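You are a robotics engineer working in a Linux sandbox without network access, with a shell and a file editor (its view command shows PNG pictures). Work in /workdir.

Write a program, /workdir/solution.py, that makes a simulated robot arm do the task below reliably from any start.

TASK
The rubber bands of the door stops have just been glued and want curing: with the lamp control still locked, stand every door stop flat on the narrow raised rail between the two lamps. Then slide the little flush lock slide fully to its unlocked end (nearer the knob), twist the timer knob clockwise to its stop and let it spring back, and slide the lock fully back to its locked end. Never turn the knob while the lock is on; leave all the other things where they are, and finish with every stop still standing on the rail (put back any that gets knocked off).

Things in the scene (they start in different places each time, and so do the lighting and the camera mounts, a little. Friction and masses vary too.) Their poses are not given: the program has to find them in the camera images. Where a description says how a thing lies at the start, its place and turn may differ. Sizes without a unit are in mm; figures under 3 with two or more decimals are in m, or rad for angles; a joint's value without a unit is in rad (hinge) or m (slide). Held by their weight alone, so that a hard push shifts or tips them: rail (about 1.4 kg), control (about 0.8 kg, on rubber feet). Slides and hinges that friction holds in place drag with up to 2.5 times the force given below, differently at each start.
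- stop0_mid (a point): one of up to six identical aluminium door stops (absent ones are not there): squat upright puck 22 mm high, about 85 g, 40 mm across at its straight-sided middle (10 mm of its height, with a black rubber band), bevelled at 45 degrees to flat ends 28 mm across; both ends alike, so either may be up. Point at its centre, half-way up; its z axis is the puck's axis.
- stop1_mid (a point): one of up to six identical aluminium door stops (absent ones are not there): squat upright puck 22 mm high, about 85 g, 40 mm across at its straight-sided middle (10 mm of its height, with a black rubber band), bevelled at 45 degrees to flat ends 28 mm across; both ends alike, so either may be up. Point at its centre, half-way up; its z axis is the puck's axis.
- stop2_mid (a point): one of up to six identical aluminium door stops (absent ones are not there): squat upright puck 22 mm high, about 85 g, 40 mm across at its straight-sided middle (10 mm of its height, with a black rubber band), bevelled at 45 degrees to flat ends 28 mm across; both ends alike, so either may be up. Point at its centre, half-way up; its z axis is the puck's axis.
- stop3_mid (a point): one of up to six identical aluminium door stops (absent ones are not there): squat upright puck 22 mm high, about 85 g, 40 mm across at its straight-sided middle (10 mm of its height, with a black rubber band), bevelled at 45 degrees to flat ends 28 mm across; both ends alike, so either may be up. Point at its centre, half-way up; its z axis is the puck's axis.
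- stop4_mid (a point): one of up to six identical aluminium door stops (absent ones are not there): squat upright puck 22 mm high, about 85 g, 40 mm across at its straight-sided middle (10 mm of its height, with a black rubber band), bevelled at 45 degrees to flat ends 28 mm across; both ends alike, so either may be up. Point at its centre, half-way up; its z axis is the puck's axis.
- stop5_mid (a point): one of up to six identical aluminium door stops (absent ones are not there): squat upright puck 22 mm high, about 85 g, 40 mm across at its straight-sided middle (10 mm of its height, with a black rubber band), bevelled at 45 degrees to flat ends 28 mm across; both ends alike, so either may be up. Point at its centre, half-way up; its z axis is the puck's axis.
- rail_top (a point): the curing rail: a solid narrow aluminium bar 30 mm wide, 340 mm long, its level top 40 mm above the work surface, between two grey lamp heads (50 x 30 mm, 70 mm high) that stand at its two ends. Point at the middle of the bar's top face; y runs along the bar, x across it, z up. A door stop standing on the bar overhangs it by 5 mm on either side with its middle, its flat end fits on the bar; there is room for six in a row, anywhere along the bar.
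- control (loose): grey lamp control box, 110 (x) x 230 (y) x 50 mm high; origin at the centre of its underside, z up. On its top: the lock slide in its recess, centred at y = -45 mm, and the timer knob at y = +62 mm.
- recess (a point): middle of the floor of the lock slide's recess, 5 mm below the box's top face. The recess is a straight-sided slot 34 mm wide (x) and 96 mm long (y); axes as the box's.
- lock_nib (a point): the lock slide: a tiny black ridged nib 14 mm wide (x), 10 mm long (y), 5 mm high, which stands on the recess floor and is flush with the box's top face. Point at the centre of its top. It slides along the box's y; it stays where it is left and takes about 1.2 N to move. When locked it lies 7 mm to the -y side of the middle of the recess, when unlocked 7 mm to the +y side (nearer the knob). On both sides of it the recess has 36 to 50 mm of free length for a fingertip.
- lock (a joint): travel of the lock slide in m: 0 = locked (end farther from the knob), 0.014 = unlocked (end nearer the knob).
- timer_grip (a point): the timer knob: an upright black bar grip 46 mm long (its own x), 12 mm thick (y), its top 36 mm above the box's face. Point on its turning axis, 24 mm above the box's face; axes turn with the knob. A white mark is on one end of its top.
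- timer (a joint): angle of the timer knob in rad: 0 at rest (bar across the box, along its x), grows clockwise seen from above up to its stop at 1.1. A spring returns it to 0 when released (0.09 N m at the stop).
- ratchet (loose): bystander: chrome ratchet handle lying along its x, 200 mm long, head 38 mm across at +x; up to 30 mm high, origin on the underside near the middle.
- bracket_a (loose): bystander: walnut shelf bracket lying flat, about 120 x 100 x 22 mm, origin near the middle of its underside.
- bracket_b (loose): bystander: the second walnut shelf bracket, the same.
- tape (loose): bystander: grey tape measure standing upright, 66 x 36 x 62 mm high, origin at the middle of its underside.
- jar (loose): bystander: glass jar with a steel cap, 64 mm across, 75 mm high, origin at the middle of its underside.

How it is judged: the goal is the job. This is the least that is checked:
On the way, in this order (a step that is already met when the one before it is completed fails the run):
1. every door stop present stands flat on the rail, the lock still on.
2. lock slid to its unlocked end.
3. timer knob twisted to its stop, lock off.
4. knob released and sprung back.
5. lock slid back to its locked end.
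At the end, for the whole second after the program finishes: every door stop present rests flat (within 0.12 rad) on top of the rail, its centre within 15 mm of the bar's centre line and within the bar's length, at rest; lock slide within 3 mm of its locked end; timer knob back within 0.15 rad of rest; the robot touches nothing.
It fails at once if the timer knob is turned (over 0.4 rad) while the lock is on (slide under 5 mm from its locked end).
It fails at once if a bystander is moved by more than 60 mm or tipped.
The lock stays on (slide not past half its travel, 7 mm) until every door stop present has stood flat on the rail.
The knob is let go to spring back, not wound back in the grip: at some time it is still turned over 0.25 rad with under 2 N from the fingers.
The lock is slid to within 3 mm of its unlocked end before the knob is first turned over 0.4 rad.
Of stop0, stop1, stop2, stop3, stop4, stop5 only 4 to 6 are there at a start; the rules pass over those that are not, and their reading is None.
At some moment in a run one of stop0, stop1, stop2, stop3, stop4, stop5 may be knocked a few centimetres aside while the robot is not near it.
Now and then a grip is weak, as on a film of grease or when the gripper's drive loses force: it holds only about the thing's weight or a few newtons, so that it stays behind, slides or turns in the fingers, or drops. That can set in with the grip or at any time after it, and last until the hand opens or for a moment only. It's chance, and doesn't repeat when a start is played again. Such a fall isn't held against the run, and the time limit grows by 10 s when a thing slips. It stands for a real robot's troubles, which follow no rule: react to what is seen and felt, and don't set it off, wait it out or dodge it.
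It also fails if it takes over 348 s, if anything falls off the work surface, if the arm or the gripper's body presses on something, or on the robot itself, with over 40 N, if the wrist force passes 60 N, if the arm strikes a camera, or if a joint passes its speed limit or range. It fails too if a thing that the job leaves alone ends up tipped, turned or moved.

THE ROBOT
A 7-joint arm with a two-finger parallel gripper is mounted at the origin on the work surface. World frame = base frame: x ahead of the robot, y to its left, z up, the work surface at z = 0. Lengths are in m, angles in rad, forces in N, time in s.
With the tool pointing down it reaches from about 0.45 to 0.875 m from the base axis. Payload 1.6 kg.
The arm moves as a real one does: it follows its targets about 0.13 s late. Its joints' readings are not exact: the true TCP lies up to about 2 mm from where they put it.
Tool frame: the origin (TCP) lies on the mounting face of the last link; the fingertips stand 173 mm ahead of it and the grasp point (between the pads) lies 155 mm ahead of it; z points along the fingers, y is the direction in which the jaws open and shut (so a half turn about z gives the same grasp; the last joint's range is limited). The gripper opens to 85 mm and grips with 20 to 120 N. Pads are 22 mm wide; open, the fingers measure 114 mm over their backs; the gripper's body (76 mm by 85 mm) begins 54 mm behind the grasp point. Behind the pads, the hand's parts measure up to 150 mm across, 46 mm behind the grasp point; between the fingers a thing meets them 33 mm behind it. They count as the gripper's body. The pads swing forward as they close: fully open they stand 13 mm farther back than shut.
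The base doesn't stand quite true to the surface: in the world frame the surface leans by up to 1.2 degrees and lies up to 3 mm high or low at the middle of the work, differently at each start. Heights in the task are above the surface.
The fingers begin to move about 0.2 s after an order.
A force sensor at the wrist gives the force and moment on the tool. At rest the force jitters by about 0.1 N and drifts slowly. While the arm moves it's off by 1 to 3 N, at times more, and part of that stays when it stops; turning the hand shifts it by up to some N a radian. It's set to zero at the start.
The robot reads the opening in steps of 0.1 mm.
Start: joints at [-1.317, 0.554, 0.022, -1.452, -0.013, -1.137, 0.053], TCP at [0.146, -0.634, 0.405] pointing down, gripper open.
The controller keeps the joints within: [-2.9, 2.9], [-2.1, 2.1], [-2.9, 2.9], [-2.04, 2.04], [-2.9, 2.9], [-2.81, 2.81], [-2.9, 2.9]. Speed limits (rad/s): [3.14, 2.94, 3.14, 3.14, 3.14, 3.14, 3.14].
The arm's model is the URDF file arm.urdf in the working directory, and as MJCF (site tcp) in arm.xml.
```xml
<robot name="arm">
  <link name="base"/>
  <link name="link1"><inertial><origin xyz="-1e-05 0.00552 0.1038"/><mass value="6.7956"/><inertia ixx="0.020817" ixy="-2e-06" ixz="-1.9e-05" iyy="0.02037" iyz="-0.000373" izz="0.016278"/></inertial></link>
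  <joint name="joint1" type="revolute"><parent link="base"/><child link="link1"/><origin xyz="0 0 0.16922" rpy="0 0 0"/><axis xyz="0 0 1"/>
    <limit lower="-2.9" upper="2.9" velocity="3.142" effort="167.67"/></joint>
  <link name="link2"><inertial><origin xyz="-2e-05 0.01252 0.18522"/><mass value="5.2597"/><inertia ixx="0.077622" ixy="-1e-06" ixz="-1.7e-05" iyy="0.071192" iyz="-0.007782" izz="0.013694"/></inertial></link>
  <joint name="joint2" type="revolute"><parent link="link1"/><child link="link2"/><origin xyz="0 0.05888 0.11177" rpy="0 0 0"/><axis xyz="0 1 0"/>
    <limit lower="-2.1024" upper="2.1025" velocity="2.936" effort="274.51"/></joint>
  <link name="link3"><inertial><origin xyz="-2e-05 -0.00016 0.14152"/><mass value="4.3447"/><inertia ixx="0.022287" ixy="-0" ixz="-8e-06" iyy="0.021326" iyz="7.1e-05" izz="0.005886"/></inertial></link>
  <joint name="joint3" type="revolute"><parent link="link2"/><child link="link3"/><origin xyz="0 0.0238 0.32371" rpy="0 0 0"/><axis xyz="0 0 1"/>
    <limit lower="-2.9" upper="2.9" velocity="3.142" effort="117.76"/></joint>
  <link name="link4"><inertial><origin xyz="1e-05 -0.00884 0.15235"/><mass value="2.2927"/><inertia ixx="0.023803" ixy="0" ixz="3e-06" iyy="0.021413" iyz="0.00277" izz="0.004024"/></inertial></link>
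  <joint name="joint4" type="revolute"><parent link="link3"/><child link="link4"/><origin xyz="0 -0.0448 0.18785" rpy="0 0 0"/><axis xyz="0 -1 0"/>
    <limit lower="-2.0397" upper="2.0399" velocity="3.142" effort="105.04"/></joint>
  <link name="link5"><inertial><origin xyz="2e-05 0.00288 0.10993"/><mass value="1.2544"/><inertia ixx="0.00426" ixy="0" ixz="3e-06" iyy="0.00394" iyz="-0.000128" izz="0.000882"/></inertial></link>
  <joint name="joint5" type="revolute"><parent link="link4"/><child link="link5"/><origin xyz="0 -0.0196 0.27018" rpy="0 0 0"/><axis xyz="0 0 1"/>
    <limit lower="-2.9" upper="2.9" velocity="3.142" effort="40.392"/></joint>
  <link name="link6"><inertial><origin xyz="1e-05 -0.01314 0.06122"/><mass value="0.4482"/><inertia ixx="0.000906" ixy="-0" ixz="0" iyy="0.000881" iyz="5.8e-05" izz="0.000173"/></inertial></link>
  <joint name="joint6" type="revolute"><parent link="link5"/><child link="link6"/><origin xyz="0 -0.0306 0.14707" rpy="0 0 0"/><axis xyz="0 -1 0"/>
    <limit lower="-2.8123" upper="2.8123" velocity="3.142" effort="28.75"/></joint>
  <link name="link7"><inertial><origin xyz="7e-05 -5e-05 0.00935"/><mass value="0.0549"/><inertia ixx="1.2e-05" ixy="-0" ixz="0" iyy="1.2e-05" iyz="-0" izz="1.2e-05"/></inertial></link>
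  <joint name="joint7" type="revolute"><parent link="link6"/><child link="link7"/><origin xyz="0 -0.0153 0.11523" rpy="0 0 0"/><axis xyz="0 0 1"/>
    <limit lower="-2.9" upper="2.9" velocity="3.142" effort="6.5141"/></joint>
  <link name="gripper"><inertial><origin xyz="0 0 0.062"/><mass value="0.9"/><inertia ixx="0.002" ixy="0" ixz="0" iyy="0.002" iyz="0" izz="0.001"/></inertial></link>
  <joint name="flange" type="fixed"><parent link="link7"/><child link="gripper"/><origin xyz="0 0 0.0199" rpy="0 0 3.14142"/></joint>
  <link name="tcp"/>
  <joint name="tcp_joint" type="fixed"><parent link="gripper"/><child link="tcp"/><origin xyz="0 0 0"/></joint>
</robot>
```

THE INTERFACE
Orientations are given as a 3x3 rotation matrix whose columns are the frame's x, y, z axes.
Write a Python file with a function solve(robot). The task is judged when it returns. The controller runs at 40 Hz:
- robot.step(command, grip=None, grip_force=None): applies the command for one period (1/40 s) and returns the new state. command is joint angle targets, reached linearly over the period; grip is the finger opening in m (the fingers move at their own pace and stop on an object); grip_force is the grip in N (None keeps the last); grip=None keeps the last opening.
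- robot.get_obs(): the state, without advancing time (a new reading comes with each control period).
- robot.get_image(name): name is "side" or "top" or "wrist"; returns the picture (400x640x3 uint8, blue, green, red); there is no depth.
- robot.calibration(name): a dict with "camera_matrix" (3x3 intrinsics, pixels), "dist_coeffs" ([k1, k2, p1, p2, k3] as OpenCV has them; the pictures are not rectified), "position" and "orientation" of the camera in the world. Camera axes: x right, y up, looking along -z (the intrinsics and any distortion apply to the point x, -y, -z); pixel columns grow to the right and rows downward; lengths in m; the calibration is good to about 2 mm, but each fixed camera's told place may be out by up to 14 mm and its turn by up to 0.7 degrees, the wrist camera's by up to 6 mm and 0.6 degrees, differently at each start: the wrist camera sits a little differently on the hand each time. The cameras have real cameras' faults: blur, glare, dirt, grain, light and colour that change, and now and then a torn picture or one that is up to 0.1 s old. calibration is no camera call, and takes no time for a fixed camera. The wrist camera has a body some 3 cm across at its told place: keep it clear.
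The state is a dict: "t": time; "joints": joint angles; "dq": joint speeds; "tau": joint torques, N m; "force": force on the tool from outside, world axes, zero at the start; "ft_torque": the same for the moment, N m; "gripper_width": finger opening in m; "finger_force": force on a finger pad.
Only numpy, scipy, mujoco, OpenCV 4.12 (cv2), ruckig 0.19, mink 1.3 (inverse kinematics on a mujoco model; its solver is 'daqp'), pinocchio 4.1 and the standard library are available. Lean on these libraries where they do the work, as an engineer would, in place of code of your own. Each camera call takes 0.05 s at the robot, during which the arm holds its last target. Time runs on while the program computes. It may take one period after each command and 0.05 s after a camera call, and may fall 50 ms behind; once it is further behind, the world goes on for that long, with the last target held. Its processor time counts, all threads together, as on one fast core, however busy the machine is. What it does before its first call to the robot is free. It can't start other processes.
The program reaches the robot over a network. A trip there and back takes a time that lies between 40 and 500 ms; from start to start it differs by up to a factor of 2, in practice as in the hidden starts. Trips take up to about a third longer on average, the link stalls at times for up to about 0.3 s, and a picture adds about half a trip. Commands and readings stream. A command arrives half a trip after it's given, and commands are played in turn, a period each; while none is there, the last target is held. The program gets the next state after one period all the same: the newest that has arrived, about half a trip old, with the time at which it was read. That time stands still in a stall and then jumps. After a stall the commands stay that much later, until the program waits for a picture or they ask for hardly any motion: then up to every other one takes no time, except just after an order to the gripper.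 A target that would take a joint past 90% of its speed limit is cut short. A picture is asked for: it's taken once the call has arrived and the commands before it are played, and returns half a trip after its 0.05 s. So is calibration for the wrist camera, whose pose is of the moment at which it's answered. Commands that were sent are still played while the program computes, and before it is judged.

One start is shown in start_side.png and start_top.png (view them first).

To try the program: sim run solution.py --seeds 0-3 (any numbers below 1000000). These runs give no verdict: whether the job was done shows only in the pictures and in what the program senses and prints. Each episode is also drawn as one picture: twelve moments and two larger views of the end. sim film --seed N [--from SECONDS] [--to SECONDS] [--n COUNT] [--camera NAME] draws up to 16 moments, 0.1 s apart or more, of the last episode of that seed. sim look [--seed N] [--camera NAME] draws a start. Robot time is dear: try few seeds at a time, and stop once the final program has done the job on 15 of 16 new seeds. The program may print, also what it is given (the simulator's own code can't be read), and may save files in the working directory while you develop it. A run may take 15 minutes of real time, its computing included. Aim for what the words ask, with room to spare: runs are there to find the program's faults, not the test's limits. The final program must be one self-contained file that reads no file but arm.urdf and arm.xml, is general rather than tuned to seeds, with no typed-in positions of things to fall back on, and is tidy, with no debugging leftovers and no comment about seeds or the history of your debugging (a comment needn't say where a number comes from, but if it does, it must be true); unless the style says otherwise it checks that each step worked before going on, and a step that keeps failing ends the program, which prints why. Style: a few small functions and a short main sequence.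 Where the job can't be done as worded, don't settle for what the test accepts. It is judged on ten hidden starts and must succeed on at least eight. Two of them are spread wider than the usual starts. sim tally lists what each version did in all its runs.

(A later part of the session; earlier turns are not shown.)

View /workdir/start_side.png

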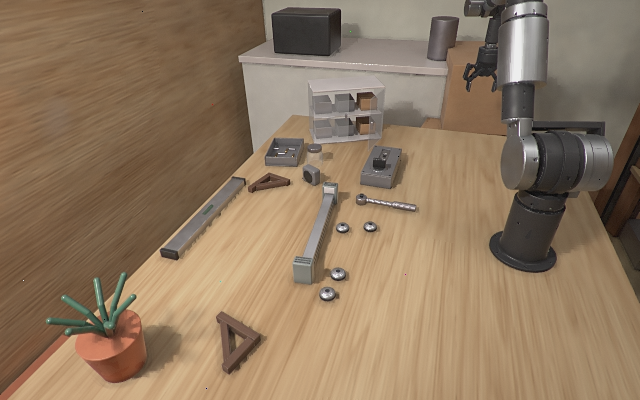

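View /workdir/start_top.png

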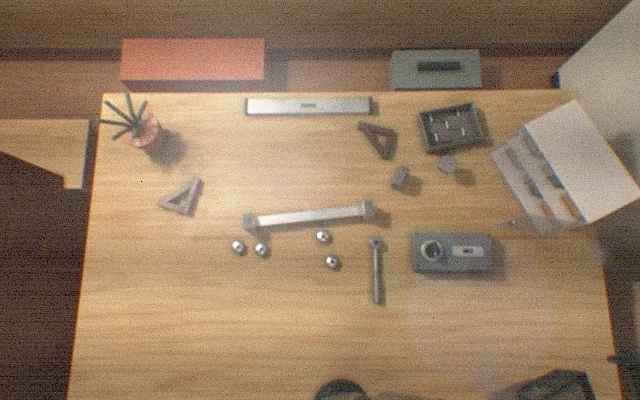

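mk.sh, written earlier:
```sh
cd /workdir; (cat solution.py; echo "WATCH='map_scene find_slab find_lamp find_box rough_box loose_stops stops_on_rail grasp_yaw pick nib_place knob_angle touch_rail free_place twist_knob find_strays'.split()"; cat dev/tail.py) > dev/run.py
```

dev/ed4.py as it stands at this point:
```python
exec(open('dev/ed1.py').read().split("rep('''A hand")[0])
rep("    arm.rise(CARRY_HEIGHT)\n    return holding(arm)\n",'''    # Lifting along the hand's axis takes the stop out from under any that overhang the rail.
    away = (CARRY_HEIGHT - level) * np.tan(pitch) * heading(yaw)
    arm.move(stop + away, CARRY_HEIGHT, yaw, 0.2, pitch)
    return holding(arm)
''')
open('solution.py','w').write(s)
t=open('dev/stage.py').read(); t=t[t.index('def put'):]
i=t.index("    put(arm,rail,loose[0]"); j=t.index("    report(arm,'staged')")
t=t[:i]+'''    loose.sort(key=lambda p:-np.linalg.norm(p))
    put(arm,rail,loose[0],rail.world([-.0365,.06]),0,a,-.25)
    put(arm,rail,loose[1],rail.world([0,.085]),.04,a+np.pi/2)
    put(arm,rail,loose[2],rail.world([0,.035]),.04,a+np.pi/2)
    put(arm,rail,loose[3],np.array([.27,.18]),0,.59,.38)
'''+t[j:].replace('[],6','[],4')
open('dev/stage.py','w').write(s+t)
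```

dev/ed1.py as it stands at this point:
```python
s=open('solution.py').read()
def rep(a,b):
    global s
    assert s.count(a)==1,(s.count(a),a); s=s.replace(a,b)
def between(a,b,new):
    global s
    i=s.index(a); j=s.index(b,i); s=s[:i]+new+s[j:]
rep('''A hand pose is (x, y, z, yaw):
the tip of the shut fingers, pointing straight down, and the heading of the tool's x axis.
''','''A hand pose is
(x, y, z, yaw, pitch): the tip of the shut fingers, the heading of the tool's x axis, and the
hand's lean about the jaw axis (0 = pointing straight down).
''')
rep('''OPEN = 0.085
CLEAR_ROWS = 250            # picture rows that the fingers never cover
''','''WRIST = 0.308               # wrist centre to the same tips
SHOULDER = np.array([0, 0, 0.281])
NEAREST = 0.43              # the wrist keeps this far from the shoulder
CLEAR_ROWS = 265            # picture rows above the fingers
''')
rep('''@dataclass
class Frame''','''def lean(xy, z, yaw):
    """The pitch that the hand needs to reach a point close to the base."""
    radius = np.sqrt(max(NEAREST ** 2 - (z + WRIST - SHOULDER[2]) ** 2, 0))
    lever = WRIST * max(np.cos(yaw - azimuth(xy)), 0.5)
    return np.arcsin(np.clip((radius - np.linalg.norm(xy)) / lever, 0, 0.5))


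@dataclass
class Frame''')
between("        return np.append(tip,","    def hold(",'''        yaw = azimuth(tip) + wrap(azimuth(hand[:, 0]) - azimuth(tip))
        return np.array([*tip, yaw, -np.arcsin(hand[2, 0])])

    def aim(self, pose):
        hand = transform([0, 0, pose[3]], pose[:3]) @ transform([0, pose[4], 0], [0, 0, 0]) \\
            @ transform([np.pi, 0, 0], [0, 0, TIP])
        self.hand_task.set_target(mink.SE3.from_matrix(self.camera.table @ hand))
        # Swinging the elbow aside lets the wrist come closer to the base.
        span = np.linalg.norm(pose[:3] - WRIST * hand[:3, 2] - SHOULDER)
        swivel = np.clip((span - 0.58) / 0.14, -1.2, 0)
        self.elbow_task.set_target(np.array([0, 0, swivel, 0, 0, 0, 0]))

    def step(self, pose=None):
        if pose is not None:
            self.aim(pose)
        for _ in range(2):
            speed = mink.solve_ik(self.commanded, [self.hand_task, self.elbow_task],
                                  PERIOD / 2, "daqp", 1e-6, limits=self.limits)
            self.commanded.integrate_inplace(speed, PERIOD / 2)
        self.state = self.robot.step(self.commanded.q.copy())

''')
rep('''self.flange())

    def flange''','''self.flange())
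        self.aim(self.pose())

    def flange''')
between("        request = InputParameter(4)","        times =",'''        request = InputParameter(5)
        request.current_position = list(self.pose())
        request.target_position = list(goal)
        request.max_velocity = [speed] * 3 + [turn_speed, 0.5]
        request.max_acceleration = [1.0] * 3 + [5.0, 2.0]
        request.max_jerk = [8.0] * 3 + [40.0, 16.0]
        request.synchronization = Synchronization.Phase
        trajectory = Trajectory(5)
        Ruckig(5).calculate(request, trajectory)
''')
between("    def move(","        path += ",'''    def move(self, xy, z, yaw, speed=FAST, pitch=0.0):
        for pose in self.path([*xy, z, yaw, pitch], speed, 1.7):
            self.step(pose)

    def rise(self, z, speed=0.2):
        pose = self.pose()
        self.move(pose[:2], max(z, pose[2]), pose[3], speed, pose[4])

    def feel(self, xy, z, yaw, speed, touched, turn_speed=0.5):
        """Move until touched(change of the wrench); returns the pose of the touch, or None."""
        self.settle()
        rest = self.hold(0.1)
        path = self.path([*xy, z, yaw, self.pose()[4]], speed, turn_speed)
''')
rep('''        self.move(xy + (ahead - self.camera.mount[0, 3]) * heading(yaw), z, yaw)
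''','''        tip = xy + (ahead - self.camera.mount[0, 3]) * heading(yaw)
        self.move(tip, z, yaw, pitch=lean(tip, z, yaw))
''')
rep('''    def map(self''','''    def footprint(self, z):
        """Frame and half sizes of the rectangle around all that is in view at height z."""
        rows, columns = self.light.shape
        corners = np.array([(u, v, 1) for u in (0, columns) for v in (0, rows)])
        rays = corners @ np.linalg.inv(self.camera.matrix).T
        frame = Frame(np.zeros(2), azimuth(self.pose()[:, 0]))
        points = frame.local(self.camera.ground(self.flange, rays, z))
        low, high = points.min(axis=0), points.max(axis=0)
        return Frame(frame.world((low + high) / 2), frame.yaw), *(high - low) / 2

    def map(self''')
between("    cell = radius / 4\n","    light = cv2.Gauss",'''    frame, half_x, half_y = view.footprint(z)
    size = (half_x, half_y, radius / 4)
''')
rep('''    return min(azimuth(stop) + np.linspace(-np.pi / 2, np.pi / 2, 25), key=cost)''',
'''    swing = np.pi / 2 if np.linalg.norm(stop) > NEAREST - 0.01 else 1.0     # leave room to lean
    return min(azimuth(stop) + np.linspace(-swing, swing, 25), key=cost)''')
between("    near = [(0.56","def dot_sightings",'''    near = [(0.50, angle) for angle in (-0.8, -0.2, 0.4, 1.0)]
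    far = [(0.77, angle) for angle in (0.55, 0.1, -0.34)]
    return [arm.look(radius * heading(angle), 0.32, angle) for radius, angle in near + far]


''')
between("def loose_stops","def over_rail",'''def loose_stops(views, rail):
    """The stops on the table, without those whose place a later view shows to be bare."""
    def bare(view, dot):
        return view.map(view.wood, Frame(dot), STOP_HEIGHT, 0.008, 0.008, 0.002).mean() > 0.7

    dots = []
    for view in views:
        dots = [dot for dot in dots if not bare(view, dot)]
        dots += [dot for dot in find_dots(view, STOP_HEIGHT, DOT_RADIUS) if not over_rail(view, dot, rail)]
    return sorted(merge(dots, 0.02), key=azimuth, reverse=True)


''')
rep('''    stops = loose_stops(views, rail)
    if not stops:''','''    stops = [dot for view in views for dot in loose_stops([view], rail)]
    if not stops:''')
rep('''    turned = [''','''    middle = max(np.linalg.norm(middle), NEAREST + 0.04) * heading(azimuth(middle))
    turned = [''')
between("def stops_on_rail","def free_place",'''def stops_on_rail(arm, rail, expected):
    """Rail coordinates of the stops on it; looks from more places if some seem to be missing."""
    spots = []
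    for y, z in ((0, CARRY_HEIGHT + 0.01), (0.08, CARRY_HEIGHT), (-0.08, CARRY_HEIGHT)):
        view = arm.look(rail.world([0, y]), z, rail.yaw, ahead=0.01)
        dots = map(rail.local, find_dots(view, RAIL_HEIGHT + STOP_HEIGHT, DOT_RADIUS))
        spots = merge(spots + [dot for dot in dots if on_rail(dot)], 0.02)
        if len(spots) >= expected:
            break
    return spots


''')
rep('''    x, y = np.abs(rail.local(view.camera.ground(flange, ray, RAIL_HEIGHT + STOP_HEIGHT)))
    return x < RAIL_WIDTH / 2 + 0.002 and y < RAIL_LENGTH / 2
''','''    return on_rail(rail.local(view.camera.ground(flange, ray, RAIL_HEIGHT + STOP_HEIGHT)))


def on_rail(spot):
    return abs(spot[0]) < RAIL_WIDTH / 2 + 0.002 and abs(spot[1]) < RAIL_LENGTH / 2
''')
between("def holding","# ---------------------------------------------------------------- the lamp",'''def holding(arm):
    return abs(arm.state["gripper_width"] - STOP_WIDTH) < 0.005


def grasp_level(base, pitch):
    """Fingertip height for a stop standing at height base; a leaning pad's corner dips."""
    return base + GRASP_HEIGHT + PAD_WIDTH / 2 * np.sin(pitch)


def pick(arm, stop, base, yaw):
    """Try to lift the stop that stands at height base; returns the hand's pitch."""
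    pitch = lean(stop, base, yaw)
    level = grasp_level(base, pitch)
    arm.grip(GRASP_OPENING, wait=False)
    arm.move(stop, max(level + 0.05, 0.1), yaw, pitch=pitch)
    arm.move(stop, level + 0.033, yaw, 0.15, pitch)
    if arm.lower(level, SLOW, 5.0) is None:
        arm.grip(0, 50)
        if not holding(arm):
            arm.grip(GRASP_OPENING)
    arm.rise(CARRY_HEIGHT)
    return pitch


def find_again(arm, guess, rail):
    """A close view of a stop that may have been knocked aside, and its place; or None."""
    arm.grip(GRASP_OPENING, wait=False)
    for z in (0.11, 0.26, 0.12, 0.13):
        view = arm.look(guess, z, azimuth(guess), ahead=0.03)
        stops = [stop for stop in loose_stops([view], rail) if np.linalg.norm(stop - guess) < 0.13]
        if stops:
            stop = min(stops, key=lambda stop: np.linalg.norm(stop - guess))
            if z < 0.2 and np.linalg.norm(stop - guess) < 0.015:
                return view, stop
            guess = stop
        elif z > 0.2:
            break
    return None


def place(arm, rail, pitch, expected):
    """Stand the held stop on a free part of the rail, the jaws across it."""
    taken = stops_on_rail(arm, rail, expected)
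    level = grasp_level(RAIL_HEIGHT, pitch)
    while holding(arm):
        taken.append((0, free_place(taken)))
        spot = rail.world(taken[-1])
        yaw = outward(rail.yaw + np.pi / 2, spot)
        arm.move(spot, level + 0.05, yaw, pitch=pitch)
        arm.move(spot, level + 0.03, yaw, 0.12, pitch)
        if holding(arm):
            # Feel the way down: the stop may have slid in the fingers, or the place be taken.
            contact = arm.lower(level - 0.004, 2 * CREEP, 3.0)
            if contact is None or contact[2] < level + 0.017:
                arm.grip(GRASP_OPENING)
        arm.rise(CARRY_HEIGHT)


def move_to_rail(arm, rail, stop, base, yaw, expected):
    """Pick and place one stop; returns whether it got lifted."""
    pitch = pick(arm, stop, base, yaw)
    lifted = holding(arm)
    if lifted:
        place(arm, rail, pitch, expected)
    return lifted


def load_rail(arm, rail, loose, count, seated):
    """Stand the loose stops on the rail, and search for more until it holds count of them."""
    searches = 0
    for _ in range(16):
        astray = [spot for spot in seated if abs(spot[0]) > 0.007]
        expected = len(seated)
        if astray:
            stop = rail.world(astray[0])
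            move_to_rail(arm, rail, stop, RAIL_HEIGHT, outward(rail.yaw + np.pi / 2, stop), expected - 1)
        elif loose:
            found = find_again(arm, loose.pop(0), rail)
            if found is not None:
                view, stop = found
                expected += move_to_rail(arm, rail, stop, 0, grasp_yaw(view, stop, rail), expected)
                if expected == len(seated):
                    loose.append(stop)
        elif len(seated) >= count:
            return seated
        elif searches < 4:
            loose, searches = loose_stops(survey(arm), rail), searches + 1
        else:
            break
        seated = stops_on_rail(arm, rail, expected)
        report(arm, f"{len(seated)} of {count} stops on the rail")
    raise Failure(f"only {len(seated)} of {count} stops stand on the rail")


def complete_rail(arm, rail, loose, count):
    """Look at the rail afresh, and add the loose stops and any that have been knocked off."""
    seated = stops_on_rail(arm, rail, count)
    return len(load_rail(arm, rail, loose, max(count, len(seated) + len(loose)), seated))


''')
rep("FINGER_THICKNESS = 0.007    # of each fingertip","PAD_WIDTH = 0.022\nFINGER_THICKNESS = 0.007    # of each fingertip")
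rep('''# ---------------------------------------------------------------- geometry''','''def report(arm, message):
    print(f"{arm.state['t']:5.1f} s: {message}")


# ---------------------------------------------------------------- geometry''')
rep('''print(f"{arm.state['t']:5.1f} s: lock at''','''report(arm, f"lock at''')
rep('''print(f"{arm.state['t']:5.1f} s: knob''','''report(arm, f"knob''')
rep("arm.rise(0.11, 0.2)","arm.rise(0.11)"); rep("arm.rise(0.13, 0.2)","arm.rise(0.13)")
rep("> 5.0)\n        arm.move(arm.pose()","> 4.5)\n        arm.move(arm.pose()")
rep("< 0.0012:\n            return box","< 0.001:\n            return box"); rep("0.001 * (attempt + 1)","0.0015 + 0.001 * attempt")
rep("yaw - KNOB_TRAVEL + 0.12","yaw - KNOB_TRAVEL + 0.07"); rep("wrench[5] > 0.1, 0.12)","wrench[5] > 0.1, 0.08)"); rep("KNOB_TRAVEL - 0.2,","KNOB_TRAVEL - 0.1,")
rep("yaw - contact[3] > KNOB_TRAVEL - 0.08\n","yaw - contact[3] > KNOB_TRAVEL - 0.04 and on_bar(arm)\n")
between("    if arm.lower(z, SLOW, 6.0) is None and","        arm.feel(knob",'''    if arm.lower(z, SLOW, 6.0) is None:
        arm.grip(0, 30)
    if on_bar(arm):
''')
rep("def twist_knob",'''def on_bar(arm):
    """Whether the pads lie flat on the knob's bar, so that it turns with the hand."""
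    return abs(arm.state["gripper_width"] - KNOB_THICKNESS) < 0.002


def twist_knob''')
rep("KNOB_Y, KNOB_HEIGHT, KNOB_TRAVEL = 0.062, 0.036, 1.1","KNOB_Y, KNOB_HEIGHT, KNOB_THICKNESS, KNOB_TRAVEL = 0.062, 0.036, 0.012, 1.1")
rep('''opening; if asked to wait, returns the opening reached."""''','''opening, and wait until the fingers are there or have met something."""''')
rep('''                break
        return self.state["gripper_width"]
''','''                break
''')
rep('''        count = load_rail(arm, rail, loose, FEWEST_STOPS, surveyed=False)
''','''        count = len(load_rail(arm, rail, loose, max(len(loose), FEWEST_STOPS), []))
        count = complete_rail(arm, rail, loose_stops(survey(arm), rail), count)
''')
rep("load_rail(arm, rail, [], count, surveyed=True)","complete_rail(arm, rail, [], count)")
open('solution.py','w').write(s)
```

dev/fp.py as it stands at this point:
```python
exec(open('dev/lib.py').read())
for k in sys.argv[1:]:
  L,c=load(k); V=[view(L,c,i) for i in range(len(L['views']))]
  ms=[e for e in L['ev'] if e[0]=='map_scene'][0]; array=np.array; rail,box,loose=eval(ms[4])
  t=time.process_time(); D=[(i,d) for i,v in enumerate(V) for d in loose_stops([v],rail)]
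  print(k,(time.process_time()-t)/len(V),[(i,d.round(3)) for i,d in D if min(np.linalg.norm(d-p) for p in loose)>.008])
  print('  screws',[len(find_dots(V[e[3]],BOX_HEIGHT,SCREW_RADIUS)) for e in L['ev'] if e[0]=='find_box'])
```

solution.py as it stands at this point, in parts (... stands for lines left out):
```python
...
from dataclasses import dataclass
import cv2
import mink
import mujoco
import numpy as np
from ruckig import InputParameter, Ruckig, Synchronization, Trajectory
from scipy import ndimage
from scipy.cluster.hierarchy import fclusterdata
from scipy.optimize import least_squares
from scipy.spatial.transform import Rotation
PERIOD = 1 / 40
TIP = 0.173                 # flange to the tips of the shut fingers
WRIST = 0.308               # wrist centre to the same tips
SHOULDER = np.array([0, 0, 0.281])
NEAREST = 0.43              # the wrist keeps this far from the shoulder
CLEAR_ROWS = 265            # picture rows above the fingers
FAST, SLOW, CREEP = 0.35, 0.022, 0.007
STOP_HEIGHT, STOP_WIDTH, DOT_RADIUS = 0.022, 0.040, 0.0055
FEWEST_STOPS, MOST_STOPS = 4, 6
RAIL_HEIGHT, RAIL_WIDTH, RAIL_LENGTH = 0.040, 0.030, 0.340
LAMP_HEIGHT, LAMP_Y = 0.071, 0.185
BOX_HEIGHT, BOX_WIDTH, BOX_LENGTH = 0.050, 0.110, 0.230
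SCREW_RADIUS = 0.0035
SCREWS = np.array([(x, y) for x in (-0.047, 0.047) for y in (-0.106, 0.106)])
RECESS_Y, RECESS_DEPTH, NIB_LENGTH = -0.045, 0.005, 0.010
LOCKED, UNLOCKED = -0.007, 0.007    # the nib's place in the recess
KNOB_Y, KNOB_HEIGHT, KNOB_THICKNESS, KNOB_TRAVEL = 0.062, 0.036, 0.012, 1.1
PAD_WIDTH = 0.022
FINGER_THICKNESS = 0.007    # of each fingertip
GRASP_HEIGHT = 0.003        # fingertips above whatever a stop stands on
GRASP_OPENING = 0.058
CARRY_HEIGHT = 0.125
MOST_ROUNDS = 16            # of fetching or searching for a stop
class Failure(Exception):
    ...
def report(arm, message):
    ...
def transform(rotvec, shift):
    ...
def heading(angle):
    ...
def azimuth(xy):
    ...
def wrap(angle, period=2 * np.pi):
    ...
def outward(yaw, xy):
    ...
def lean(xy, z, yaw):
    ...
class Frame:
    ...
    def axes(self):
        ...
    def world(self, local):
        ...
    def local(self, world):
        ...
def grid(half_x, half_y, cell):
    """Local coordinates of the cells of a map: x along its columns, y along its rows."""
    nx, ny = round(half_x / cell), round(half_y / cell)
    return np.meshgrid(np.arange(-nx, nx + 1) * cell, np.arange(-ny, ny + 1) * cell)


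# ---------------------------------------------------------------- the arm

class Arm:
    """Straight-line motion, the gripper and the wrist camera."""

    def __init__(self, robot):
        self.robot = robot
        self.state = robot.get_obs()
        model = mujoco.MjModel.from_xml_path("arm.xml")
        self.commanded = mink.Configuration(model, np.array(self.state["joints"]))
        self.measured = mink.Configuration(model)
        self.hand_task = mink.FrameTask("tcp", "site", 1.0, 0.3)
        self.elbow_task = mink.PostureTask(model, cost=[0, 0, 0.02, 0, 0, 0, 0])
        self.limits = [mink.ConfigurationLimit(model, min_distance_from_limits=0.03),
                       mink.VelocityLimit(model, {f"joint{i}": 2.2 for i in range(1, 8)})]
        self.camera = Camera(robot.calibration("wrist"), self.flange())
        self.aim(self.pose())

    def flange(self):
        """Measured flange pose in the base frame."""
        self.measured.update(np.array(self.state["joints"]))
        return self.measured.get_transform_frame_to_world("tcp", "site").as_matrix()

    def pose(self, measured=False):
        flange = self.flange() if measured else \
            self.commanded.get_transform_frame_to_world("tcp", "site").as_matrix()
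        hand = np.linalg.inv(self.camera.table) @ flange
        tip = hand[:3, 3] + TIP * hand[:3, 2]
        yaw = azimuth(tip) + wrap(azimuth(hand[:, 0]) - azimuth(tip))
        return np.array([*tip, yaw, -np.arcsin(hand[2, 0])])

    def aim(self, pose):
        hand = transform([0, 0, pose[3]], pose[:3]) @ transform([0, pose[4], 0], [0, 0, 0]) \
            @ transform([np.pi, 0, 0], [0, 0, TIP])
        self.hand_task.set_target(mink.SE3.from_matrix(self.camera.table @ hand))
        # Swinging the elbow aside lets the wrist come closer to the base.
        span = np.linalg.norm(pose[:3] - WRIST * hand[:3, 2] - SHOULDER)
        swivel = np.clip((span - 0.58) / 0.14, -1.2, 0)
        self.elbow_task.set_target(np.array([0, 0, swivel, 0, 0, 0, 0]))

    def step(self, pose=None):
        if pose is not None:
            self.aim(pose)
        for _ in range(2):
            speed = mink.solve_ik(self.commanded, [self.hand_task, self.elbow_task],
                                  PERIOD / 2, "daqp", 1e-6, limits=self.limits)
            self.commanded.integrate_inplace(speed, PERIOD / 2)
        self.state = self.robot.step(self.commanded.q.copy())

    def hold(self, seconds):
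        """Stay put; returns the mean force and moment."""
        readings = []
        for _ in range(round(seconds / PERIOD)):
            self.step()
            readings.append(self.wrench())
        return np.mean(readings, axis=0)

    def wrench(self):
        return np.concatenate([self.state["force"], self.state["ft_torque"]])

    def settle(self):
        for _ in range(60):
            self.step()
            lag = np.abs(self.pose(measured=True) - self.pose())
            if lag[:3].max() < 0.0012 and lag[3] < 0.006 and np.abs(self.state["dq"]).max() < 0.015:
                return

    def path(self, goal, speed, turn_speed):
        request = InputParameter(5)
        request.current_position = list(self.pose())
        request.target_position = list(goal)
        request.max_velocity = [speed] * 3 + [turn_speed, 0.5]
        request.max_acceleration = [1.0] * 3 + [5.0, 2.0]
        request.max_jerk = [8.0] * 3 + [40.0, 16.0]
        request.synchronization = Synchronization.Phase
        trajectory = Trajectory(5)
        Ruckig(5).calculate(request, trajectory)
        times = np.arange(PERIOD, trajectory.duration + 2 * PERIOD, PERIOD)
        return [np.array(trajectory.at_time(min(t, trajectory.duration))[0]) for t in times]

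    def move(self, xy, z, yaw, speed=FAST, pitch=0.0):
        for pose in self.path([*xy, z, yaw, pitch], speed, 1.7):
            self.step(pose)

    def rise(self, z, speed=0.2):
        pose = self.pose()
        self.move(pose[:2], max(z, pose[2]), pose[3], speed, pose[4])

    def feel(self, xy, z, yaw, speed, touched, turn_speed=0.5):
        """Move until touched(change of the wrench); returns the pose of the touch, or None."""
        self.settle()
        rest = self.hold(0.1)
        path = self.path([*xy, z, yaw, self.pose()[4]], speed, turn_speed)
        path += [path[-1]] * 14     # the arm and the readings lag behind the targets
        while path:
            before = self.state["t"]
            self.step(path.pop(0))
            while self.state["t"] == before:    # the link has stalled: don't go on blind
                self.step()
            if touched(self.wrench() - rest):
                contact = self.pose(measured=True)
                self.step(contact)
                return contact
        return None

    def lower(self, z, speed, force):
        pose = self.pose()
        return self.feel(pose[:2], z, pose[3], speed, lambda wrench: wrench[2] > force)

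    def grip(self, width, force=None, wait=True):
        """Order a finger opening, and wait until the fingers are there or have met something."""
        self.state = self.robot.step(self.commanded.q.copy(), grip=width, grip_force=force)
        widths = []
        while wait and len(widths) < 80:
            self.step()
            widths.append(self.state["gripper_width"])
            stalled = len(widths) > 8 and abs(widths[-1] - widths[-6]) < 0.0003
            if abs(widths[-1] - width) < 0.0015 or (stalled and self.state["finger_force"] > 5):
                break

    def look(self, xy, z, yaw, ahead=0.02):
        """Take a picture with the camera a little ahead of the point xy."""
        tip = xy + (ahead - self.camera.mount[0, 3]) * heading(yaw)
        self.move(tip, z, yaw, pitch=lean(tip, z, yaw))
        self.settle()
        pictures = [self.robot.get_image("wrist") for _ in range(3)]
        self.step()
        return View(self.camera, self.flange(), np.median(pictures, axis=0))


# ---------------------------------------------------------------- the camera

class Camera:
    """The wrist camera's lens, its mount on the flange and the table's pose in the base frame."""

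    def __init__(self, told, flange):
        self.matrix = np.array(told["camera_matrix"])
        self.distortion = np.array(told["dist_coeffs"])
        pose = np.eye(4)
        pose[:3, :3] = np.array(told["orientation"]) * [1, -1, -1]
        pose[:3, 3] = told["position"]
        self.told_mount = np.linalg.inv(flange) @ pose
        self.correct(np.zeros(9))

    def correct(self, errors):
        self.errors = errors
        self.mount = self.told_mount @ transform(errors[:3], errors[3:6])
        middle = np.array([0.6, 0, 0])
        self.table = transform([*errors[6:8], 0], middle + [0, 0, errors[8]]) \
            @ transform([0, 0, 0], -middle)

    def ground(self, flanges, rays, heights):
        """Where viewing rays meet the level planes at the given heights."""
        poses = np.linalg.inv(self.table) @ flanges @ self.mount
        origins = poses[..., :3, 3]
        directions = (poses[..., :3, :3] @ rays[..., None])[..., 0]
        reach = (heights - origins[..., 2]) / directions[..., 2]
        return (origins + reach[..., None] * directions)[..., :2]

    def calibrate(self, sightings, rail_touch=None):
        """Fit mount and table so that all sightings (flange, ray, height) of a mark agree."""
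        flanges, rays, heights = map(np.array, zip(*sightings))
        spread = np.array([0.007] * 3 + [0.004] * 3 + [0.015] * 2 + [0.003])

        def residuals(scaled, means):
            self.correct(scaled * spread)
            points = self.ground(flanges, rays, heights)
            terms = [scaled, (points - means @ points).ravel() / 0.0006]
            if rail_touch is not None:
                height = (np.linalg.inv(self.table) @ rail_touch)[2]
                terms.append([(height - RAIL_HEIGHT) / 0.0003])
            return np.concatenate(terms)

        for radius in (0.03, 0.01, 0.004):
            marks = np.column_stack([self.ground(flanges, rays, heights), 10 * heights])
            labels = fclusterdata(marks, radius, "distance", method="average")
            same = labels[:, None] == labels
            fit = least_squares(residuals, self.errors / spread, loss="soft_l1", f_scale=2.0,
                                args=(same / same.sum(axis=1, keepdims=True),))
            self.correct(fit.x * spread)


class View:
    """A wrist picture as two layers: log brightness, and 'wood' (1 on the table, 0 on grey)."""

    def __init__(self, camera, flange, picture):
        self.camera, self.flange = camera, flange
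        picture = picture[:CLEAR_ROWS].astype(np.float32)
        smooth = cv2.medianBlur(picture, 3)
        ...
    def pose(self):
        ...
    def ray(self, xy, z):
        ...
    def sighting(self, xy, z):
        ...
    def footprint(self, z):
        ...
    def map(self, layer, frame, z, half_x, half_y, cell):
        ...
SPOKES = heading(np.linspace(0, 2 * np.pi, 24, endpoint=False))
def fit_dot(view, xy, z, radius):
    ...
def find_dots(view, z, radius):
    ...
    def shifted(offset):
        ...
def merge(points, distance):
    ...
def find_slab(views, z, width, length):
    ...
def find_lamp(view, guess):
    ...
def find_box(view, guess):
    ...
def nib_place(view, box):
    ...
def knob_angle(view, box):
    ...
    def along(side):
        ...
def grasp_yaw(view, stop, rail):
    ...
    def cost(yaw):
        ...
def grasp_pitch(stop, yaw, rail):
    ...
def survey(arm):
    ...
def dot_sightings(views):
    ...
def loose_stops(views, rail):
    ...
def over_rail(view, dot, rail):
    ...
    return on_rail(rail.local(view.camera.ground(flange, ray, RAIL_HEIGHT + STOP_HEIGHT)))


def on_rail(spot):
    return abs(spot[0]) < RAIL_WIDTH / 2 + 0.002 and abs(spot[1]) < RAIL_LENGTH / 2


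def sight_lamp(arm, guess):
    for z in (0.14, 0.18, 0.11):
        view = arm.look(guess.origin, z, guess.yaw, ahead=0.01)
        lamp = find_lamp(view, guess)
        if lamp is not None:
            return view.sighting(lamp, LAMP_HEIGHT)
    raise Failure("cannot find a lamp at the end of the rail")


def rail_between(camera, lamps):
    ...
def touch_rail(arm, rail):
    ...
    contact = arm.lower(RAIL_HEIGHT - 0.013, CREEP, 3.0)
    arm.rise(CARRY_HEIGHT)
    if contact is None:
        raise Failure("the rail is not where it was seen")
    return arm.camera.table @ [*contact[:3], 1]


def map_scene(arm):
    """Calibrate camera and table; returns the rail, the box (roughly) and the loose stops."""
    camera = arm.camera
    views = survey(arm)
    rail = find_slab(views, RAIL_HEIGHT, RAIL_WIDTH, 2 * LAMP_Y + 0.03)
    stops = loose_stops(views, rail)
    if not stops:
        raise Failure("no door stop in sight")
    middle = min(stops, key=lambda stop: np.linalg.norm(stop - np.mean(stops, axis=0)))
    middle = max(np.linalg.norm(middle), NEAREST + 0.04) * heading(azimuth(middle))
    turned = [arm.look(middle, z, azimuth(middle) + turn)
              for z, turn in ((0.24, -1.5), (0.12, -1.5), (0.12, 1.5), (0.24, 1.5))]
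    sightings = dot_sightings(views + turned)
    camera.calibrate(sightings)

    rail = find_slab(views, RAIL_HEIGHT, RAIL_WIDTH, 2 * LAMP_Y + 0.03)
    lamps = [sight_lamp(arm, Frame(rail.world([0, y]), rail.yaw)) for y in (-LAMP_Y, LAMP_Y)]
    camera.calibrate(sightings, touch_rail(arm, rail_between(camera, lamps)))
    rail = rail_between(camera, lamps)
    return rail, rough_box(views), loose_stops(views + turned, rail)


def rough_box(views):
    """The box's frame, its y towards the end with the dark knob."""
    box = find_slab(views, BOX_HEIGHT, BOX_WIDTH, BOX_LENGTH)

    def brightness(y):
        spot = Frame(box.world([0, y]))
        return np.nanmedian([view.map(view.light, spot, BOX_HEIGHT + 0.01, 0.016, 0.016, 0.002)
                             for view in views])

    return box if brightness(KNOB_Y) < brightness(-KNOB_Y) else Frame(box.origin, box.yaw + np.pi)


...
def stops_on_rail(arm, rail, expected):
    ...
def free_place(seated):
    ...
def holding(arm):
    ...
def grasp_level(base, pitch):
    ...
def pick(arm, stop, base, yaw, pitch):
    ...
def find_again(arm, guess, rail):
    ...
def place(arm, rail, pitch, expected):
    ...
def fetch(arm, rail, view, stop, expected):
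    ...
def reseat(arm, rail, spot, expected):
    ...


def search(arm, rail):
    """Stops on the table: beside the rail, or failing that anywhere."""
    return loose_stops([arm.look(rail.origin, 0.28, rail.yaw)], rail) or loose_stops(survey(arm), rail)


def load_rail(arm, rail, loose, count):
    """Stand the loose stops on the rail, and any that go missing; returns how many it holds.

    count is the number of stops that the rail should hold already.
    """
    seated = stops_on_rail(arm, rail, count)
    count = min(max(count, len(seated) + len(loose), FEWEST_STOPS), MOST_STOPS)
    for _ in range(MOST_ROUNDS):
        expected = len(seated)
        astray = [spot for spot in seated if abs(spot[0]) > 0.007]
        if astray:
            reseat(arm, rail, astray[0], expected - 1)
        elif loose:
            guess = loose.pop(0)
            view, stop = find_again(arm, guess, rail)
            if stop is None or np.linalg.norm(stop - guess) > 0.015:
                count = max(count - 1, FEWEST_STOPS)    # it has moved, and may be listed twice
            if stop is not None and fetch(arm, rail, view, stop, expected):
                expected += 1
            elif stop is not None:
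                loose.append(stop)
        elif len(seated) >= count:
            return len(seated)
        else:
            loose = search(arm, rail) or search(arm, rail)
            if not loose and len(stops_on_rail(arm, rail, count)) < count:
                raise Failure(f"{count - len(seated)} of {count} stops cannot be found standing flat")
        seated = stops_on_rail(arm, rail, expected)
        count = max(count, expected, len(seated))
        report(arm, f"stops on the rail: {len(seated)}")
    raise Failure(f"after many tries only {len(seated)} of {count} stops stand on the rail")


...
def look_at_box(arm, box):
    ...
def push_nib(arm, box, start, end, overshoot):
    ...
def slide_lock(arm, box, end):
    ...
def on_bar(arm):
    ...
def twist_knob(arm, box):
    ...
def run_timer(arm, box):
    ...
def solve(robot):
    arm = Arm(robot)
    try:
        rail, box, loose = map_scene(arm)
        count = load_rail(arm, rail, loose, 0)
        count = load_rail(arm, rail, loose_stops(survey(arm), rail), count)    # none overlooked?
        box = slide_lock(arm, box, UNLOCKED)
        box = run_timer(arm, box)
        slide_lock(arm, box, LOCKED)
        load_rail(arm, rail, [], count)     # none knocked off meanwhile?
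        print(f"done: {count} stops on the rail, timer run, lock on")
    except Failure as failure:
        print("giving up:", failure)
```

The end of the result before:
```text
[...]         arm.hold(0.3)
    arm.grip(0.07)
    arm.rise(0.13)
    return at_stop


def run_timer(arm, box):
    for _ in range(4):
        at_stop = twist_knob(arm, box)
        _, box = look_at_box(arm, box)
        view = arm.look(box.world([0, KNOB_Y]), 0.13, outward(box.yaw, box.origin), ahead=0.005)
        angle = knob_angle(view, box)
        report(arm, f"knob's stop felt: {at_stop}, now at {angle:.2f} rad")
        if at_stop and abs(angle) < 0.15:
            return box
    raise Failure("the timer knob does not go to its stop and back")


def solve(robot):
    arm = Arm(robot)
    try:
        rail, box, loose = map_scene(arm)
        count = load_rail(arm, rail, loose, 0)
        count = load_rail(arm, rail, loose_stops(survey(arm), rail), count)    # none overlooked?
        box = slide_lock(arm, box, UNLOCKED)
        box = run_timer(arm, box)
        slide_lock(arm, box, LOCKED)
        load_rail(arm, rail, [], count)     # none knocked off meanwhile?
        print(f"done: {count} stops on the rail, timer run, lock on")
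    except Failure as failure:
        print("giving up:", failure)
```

```bash
cd /workdir; cat > dev/ed5.py <<'E'
exec(open('dev/ed1.py').read().split("rep('''A hand")[0])
between("        widths = []\n","    def look(",'''        widths = [self.state["gripper_width"]] * 6
        while wait and len(widths) < 80:
            self.step()
            now = self.state["gripper_width"]
            stalled = abs(now - widths[0]) > 0.005 and abs(now - widths[-6]) < 0.0003
            if abs(now - width) < 0.0015 or (stalled and self.state["finger_force"] > 0.5):
                break
            widths.append(now)

''')
rep('''def load_rail(arm, rail, loose, count):
    """Stand the loose stops on the rail, and any that go missing; returns how many it holds.

    count is the number of stops that the rail should hold already.
    """
    seated = stops_on_rail(arm, rail, count)
    count = min(max(count, len(seated) + len(loose), FEWEST_STOPS), MOST_STOPS)
''','''def load_rail(arm, rail, loose, placed=0):
    """Add the loose stops to those placed before, and put back any that fall; returns the count."""
    seated = stops_on_rail(arm, rail, placed)
    fewest = max(placed, FEWEST_STOPS)
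    count = int(np.clip(len(seated) + len(loose), fewest, MOST_STOPS))
''')
rep("count = max(count - 1, FEWEST_STOPS)    # it","count = max(count - 1, fewest)      # it")
rep("load_rail(arm, rail, loose, 0)","load_rail(arm, rail, loose)")
rep('''    """A wrist picture as two layers: log brightness, and 'wood' (1 on the table, 0 on grey)."""''',
'''    """A wrist picture as layers: sharp (log brightness), light (the same without hot pixels)
    and wood (1 on the bare table, 0 on grey and on dark brown)."""''')
rep('''def map_scene(arm):
    """Calibrate camera and table; returns the rail, the box (roughly) and the loose stops."""
    camera = arm.camera
    views = survey(arm)
    rail = find_slab(views, RAIL_HEIGHT, RAIL_WIDTH, 2 * LAMP_Y + 0.03)
    stops = loose_stops(views, rail)
    if not stops:''','''def turned_views(arm, stops):
    """Pictures of the stops with the hand turned both ways, which show up the mount's error."""
    if not stops:''')
between("    turned = [arm.look","    lamps = [sight",'''    return [arm.look(middle, z, azimuth(middle) + turn)
            for z, turn in ((0.24, -1.5), (0.12, -1.5), (0.12, 1.5), (0.24, 1.5))]


def map_scene(arm):
    """Calibrate camera and table; returns the rail, the box (roughly) and the loose stops."""
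    camera = arm.camera
    views = survey(arm)
    turned = turned_views(arm, loose_stops(views, rough_rail(views)))
    sightings = dot_sightings(views + turned)
    camera.calibrate(sightings)
    rail = rough_rail(views)
''')
i=s.index("def rough_box"); j=s.index("# ---",i); rb=s[i:j]; s=s[:i]+s[j:]
rep("def sight_lamp",'''def rough_rail(views):
    return find_slab(views, RAIL_HEIGHT, RAIL_WIDTH, 2 * LAMP_Y + 0.03)


'''+rb+"def sight_lamp")
open('solution.py','w').write(s)
E
python dev/ed5.py; sh dev/mk.sh; python -c "
exec(open('dev/lib.py').read())
L,c=load(31396); L['ev']=[e for e in L['ev'] if e[1]>88]; events(L);print(np.abs([t[1] for t in L['trace']]).max(0))"
cat > dev/stress.py <<'E'
exec(open('dev/lib.py').read())
rng=np.random.default_rng(0); array=np.array
def spoil(im,b,n,g):
    im=im.astype('f4'); im=cv2.GaussianBlur(im,(0,0),b) if b else im
    y,x=np.mgrid[:400,:640]; w=g*np.exp(-((x-250)**2+(y-120)**2)/2/140**2)[...,None]
    return np.clip(im*(1-w)+255*w+rng.normal(0,n,im.shape),0,255)
for k in (32262,33430,33151,34478,33758,33098):
  L,c=load(k); ms=[e for e in L['ev'] if e[0]=='map_scene'][0]; rail,box,loose=eval(ms[4]); ns=ms[3]-5
  for p in ((0,0,0),(1.3,0,0),(0,6,0),(0,2,.5),(1,4,.3)):
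    V=lambda i: View(c,L['views'][i][1],spoil(L['views'][i][2],*p))
    S=[V(i) for i in range(ns)]; r=rough_rail(S); b=rough_box(S); st=loose_stops(S,rail)
    lam=[find_lamp(V(ns+4+j),Frame(r.world([0,y]),r.yaw)) for j,y in enumerate((-LAMP_Y,LAMP_Y))]
    out=[]
    for e in L['ev']:
      if e[0]=='nib_place':
        v=V(e[3]); f=find_box(v,b); out.append(None if f is None else round(float(nib_place(v,f))*1e3,1))
    print(k,p,len(st),'/',len(loose),(rail.local(r.origin)*1e3).round(),(box.local(b.origin)*1e3).round(),round(b.yaw-box.yaw,2),[None if l is None else (rail.local(l)*1e3).round(1).tolist() for l in lam],out)
E
python -W ignore dev/stress.py
```

```text
stops_on_rail 88.1-93.2 v22 [([0.    , 0.0844]), ([-0.0001,  0.0347])]
loose_stops 94.8-94.8 v23 [([0.6009, 0.1385])]
stops_on_rail 94.8-96.5 v24 [([-0.0003,  0.0348]), ([0.    , 0.0843])]
loose_stops 97.9-97.9 v25 [([0.6003, 0.1385])]
grasp_yaw 97.9-97.9 v25 (-0.1659268578050152)
grasp_pitch 97.9-97.9 v25 (-0.24963496163648227)
pick 97.9-103.4 v25 False
stops_on_rail 103.4-105.0 v26 [([0.0002, 0.0351]), ([0.0004, 0.0848])]
loose_stops 106.4-106.4 v27 [([0.5997, 0.137 ])]
grasp_yaw 106.4-106.4 v27 (-0.16805541404254992)
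grasp_pitch 106.4-106.4 v27 (-0.24960564991818573)
pick 106.4-111.7 v27 True
stops_on_rail 111.7-113.3 v28 [([0.0004, 0.0847]), ([0.0002, 0.0351])]
free_place 113.3-113.3 v28 (0.139)
stops_on_rail 119.3-121.5 v29 [([0.0003, 0.0843]), ([0.0001, 0.0346]), ([0.0007, 0.1377])]
loose_stops 123.1-123.1 v30 []
loose_stops 138.7-138.7 v38 [([0.2727, 0.1822])]
stops_on_rail 138.7-140.9 v39 [([0.0002, 0.084 ]), ([-0.0001,  0.0343]), ([0.0006, 0.1373])]
loose_stops 143.2-143.2 v40 [([0.2721, 0.1792])]
grasp_yaw 143.2-143.2 v40 (0.5824834773373737)
grasp_pitch 143.2-143.2 v40 (0.3421453580815187)
pick 143.2-148.5 v40 True
stops_on_rail 148.5-150.6 v41 [([0.0005, 0.085 ]), ([0.0003, 0.0352]), ([0.001 , 0.1387])]
free_place 150.6-150.6 v41 (-0.016000000000000125)
stops_on_rail 157.0-159.4 v42 [([0.0002, 0.0847]), ([-0.   ,  0.035]), ([-0.0003, -0.0175]), ([0.0006, 0.1384])]
[1.3889 1.2275 1.2188 2.0097 1.0753 1.4135 1.7917]
32262 (0, 0, 0) 4 / 4 [ 0. -9.] [-0. -0.] 0.0 [[0.1, -185.0], [0.1, 185.0]] [-6.2, 6.8, 6.8, -7.4]
32262 (1.3, 0, 0) 4 / 4 [ 0. -9.] [-0. -0.] 0.0 [[0.1, -185.0], [0.1, 185.0]] [-6.2, 6.8, 6.8, -7.4]
32262 (0, 6, 0) 4 / 4 [ 0. -9.] [-0. -0.] 0.0 [[0.1, -185.0], [0.1, 185.0]] [-6.2, 6.8, 6.8, -7.4]
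32262 (0, 2, 0.5) 4 / 4 [  0. -13.] [-0. -0.] 0.0 [[-0.1, -185.0], [0.4, 185.0]] [-6.2, 6.8, 6.8, -7.4]
32262 (1, 4, 0.3) 4 / 4 [  0. -13.] [-0. -0.] 0.0 [[-0.1, -185.0], [0.4, 185.0]] [-6.2, 6.8, 6.8, -7.4]
33430 (0, 0, 0) 6 / 6 [-0. -4.] [-0. -0.] 0.0 [[-0.1, -185.2], [0.4, 185.3]] [-6.2, 7.2, 7.2, -7.0]
33430 (1.3, 0, 0) 4 / 6 [-0. -4.] [-0. -0.] 0.0 [[-0.1, -185.2], [-0.1, 185.3]] [-6.2, 7.2, 7.2, -6.8]
33430 (0, 6, 0) 6 / 6 [-0. -4.] [-0. -0.] 0.0 [[-0.1, -185.2], [0.4, 185.3]] [-6.2, 7.2, 7.0, -7.0]
33430 (0, 2, 0.5) 6 / 6 [-0. -4.] [-0. -0.] 0.0 [[-0.1, -185.2], [0.4, 185.3]] [-6.2, 7.2, 7.2, -6.8]
33430 (1, 4, 0.3) 6 / 6 [-0. -4.] [-0. -0.] 0.0 [[-0.1, -185.2], [0.4, 185.3]] [-5.8, 7.6, 7.6, -6.8]
33151 (0, 0, 0) 4 / 4 [0. 8.] [-0. -0.] 0.0 [[-0.0, -184.8], [-0.0, 184.7]] [-5.8, 6.6, 6.6, -6.8]
33151 (1.3, 0, 0) 2 / 4 [0. 8.] [-0. -0.] 0.0 [[-0.0, -184.8], [-0.0, 184.7]] [-5.6, 6.6, 6.6, -6.8]
33151 (0, 6, 0) 4 / 4 [0. 8.] [-0. -0.] 0.0 [[-0.0, -184.8], [-0.0, 184.7]] [-5.8, 6.4, 6.6, -6.8]
33151 (0, 2, 0.5) 4 / 4 [ 0. 12.] [-0. -0.] 0.0 [[0.3, -184.8], [0.3, 184.7]] [-5.8, 6.6, 6.6, -6.8]
33151 (1, 4, 0.3) 3 / 4 [ 0. 12.] [-0. -0.] 0.0 [[0.3, -184.8], [0.3, 184.7]] [-5.6, 6.6, 6.8, -6.8]
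34478 (0, 0, 0) 6 / 6 [ 1. -5.] [-0.  0.] 0.0 [[-0.0, -185.3], [-0.0, 185.2]] [-6.6, 6.6, 6.6, -7.0]
34478 (1.3, 0, 0) 5 / 6 [ 1. -5.] [-0.  0.] 0.0 [[-0.0, -185.3], [-0.0, 185.2]] [-6.6, 6.6, 6.6, -7.0]
34478 (0, 6, 0) 6 / 6 [ 1. -5.] [-0.  0.] 0.0 [[-0.0, -185.3], [-0.0, 185.2]] [-6.6, 6.6, 6.6, -7.0]
34478 (0, 2, 0.5) 6 / 6 [ 1. -5.] [-0.  0.] 0.0 [[-0.0, -185.3], [-0.0, 185.2]] [-6.6, 6.6, 6.6, -7.0]
34478 (1, 4, 0.3) 6 / 6 [ 1. -5.] [-0.  0.] 0.0 [[-0.0, -185.3], [-0.0, 185.2]] [-6.6, 6.6, 6.6, -7.2]
33758 (0, 0, 0) 5 / 5 [-0.  1.] [0. 0.] 0.0 [[0.0, -185.8], [0.0, 185.7]] [-6.6, 6.8, 6.8, -7.0]
33758 (1.3, 0, 0) 5 / 5 [-0.  1.] [0. 0.] 0.0 [[0.0, -185.8], [0.0, 185.7]] [-6.4, 6.8, 6.8, -6.8]
33758 (0, 6, 0) 4 / 5 [-0.  1.] [0. 0.] 0.0 [[0.0, -185.8], [0.0, 185.7]] [-6.4, 6.8, 6.8, -7.0]
33758 (0, 2, 0.5) 5 / 5 [-1. -7.] [4. 0.] 0.0 [[0.7, -185.7], [0.7, 185.8]] [-6.4, 7.0, 6.8, -7.0]
33758 (1, 4, 0.3) 3 / 5 [-1. -7.] [4. 0.] 0.0 [[0.2, -185.7], [0.2, 185.8]] [-6.6, None, None, -6.8]
33098 (0, 0, 0) 6 / 6 [1. 6.] [-0. -0.] 0.0 [[0.0, -185.5], [0.0, 185.5]] [-6.4, 6.8, 6.8, -6.8]
33098 (1.3, 0, 0) 6 / 6 [1. 6.] [-0. -0.] 0.0 [[0.0, -185.5], [0.0, 185.5]] [-6.4, 6.8, 6.8, -6.8]
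33098 (0, 6, 0) 6 / 6 [2. 2.] [-0. -0.] 0.0 [[-0.1, -185.4], [0.4, 185.6]] [-6.6, 6.8, 6.8, -6.8]
33098 (0, 2, 0.5) 6 / 6 [ 2. -2.] [-0.  4.] 0.0 [[0.2, -185.4], [2.2, 185.6]] [-6.4, 6.8, 6.8, -6.8]
33098 (1, 4, 0.3) 6 / 6 [1. 6.] [-0. -0.] 0.0 [[0.0, -185.5], [0.0, 185.5]] [-6.4, 6.8, 6.6, -6.8]
```

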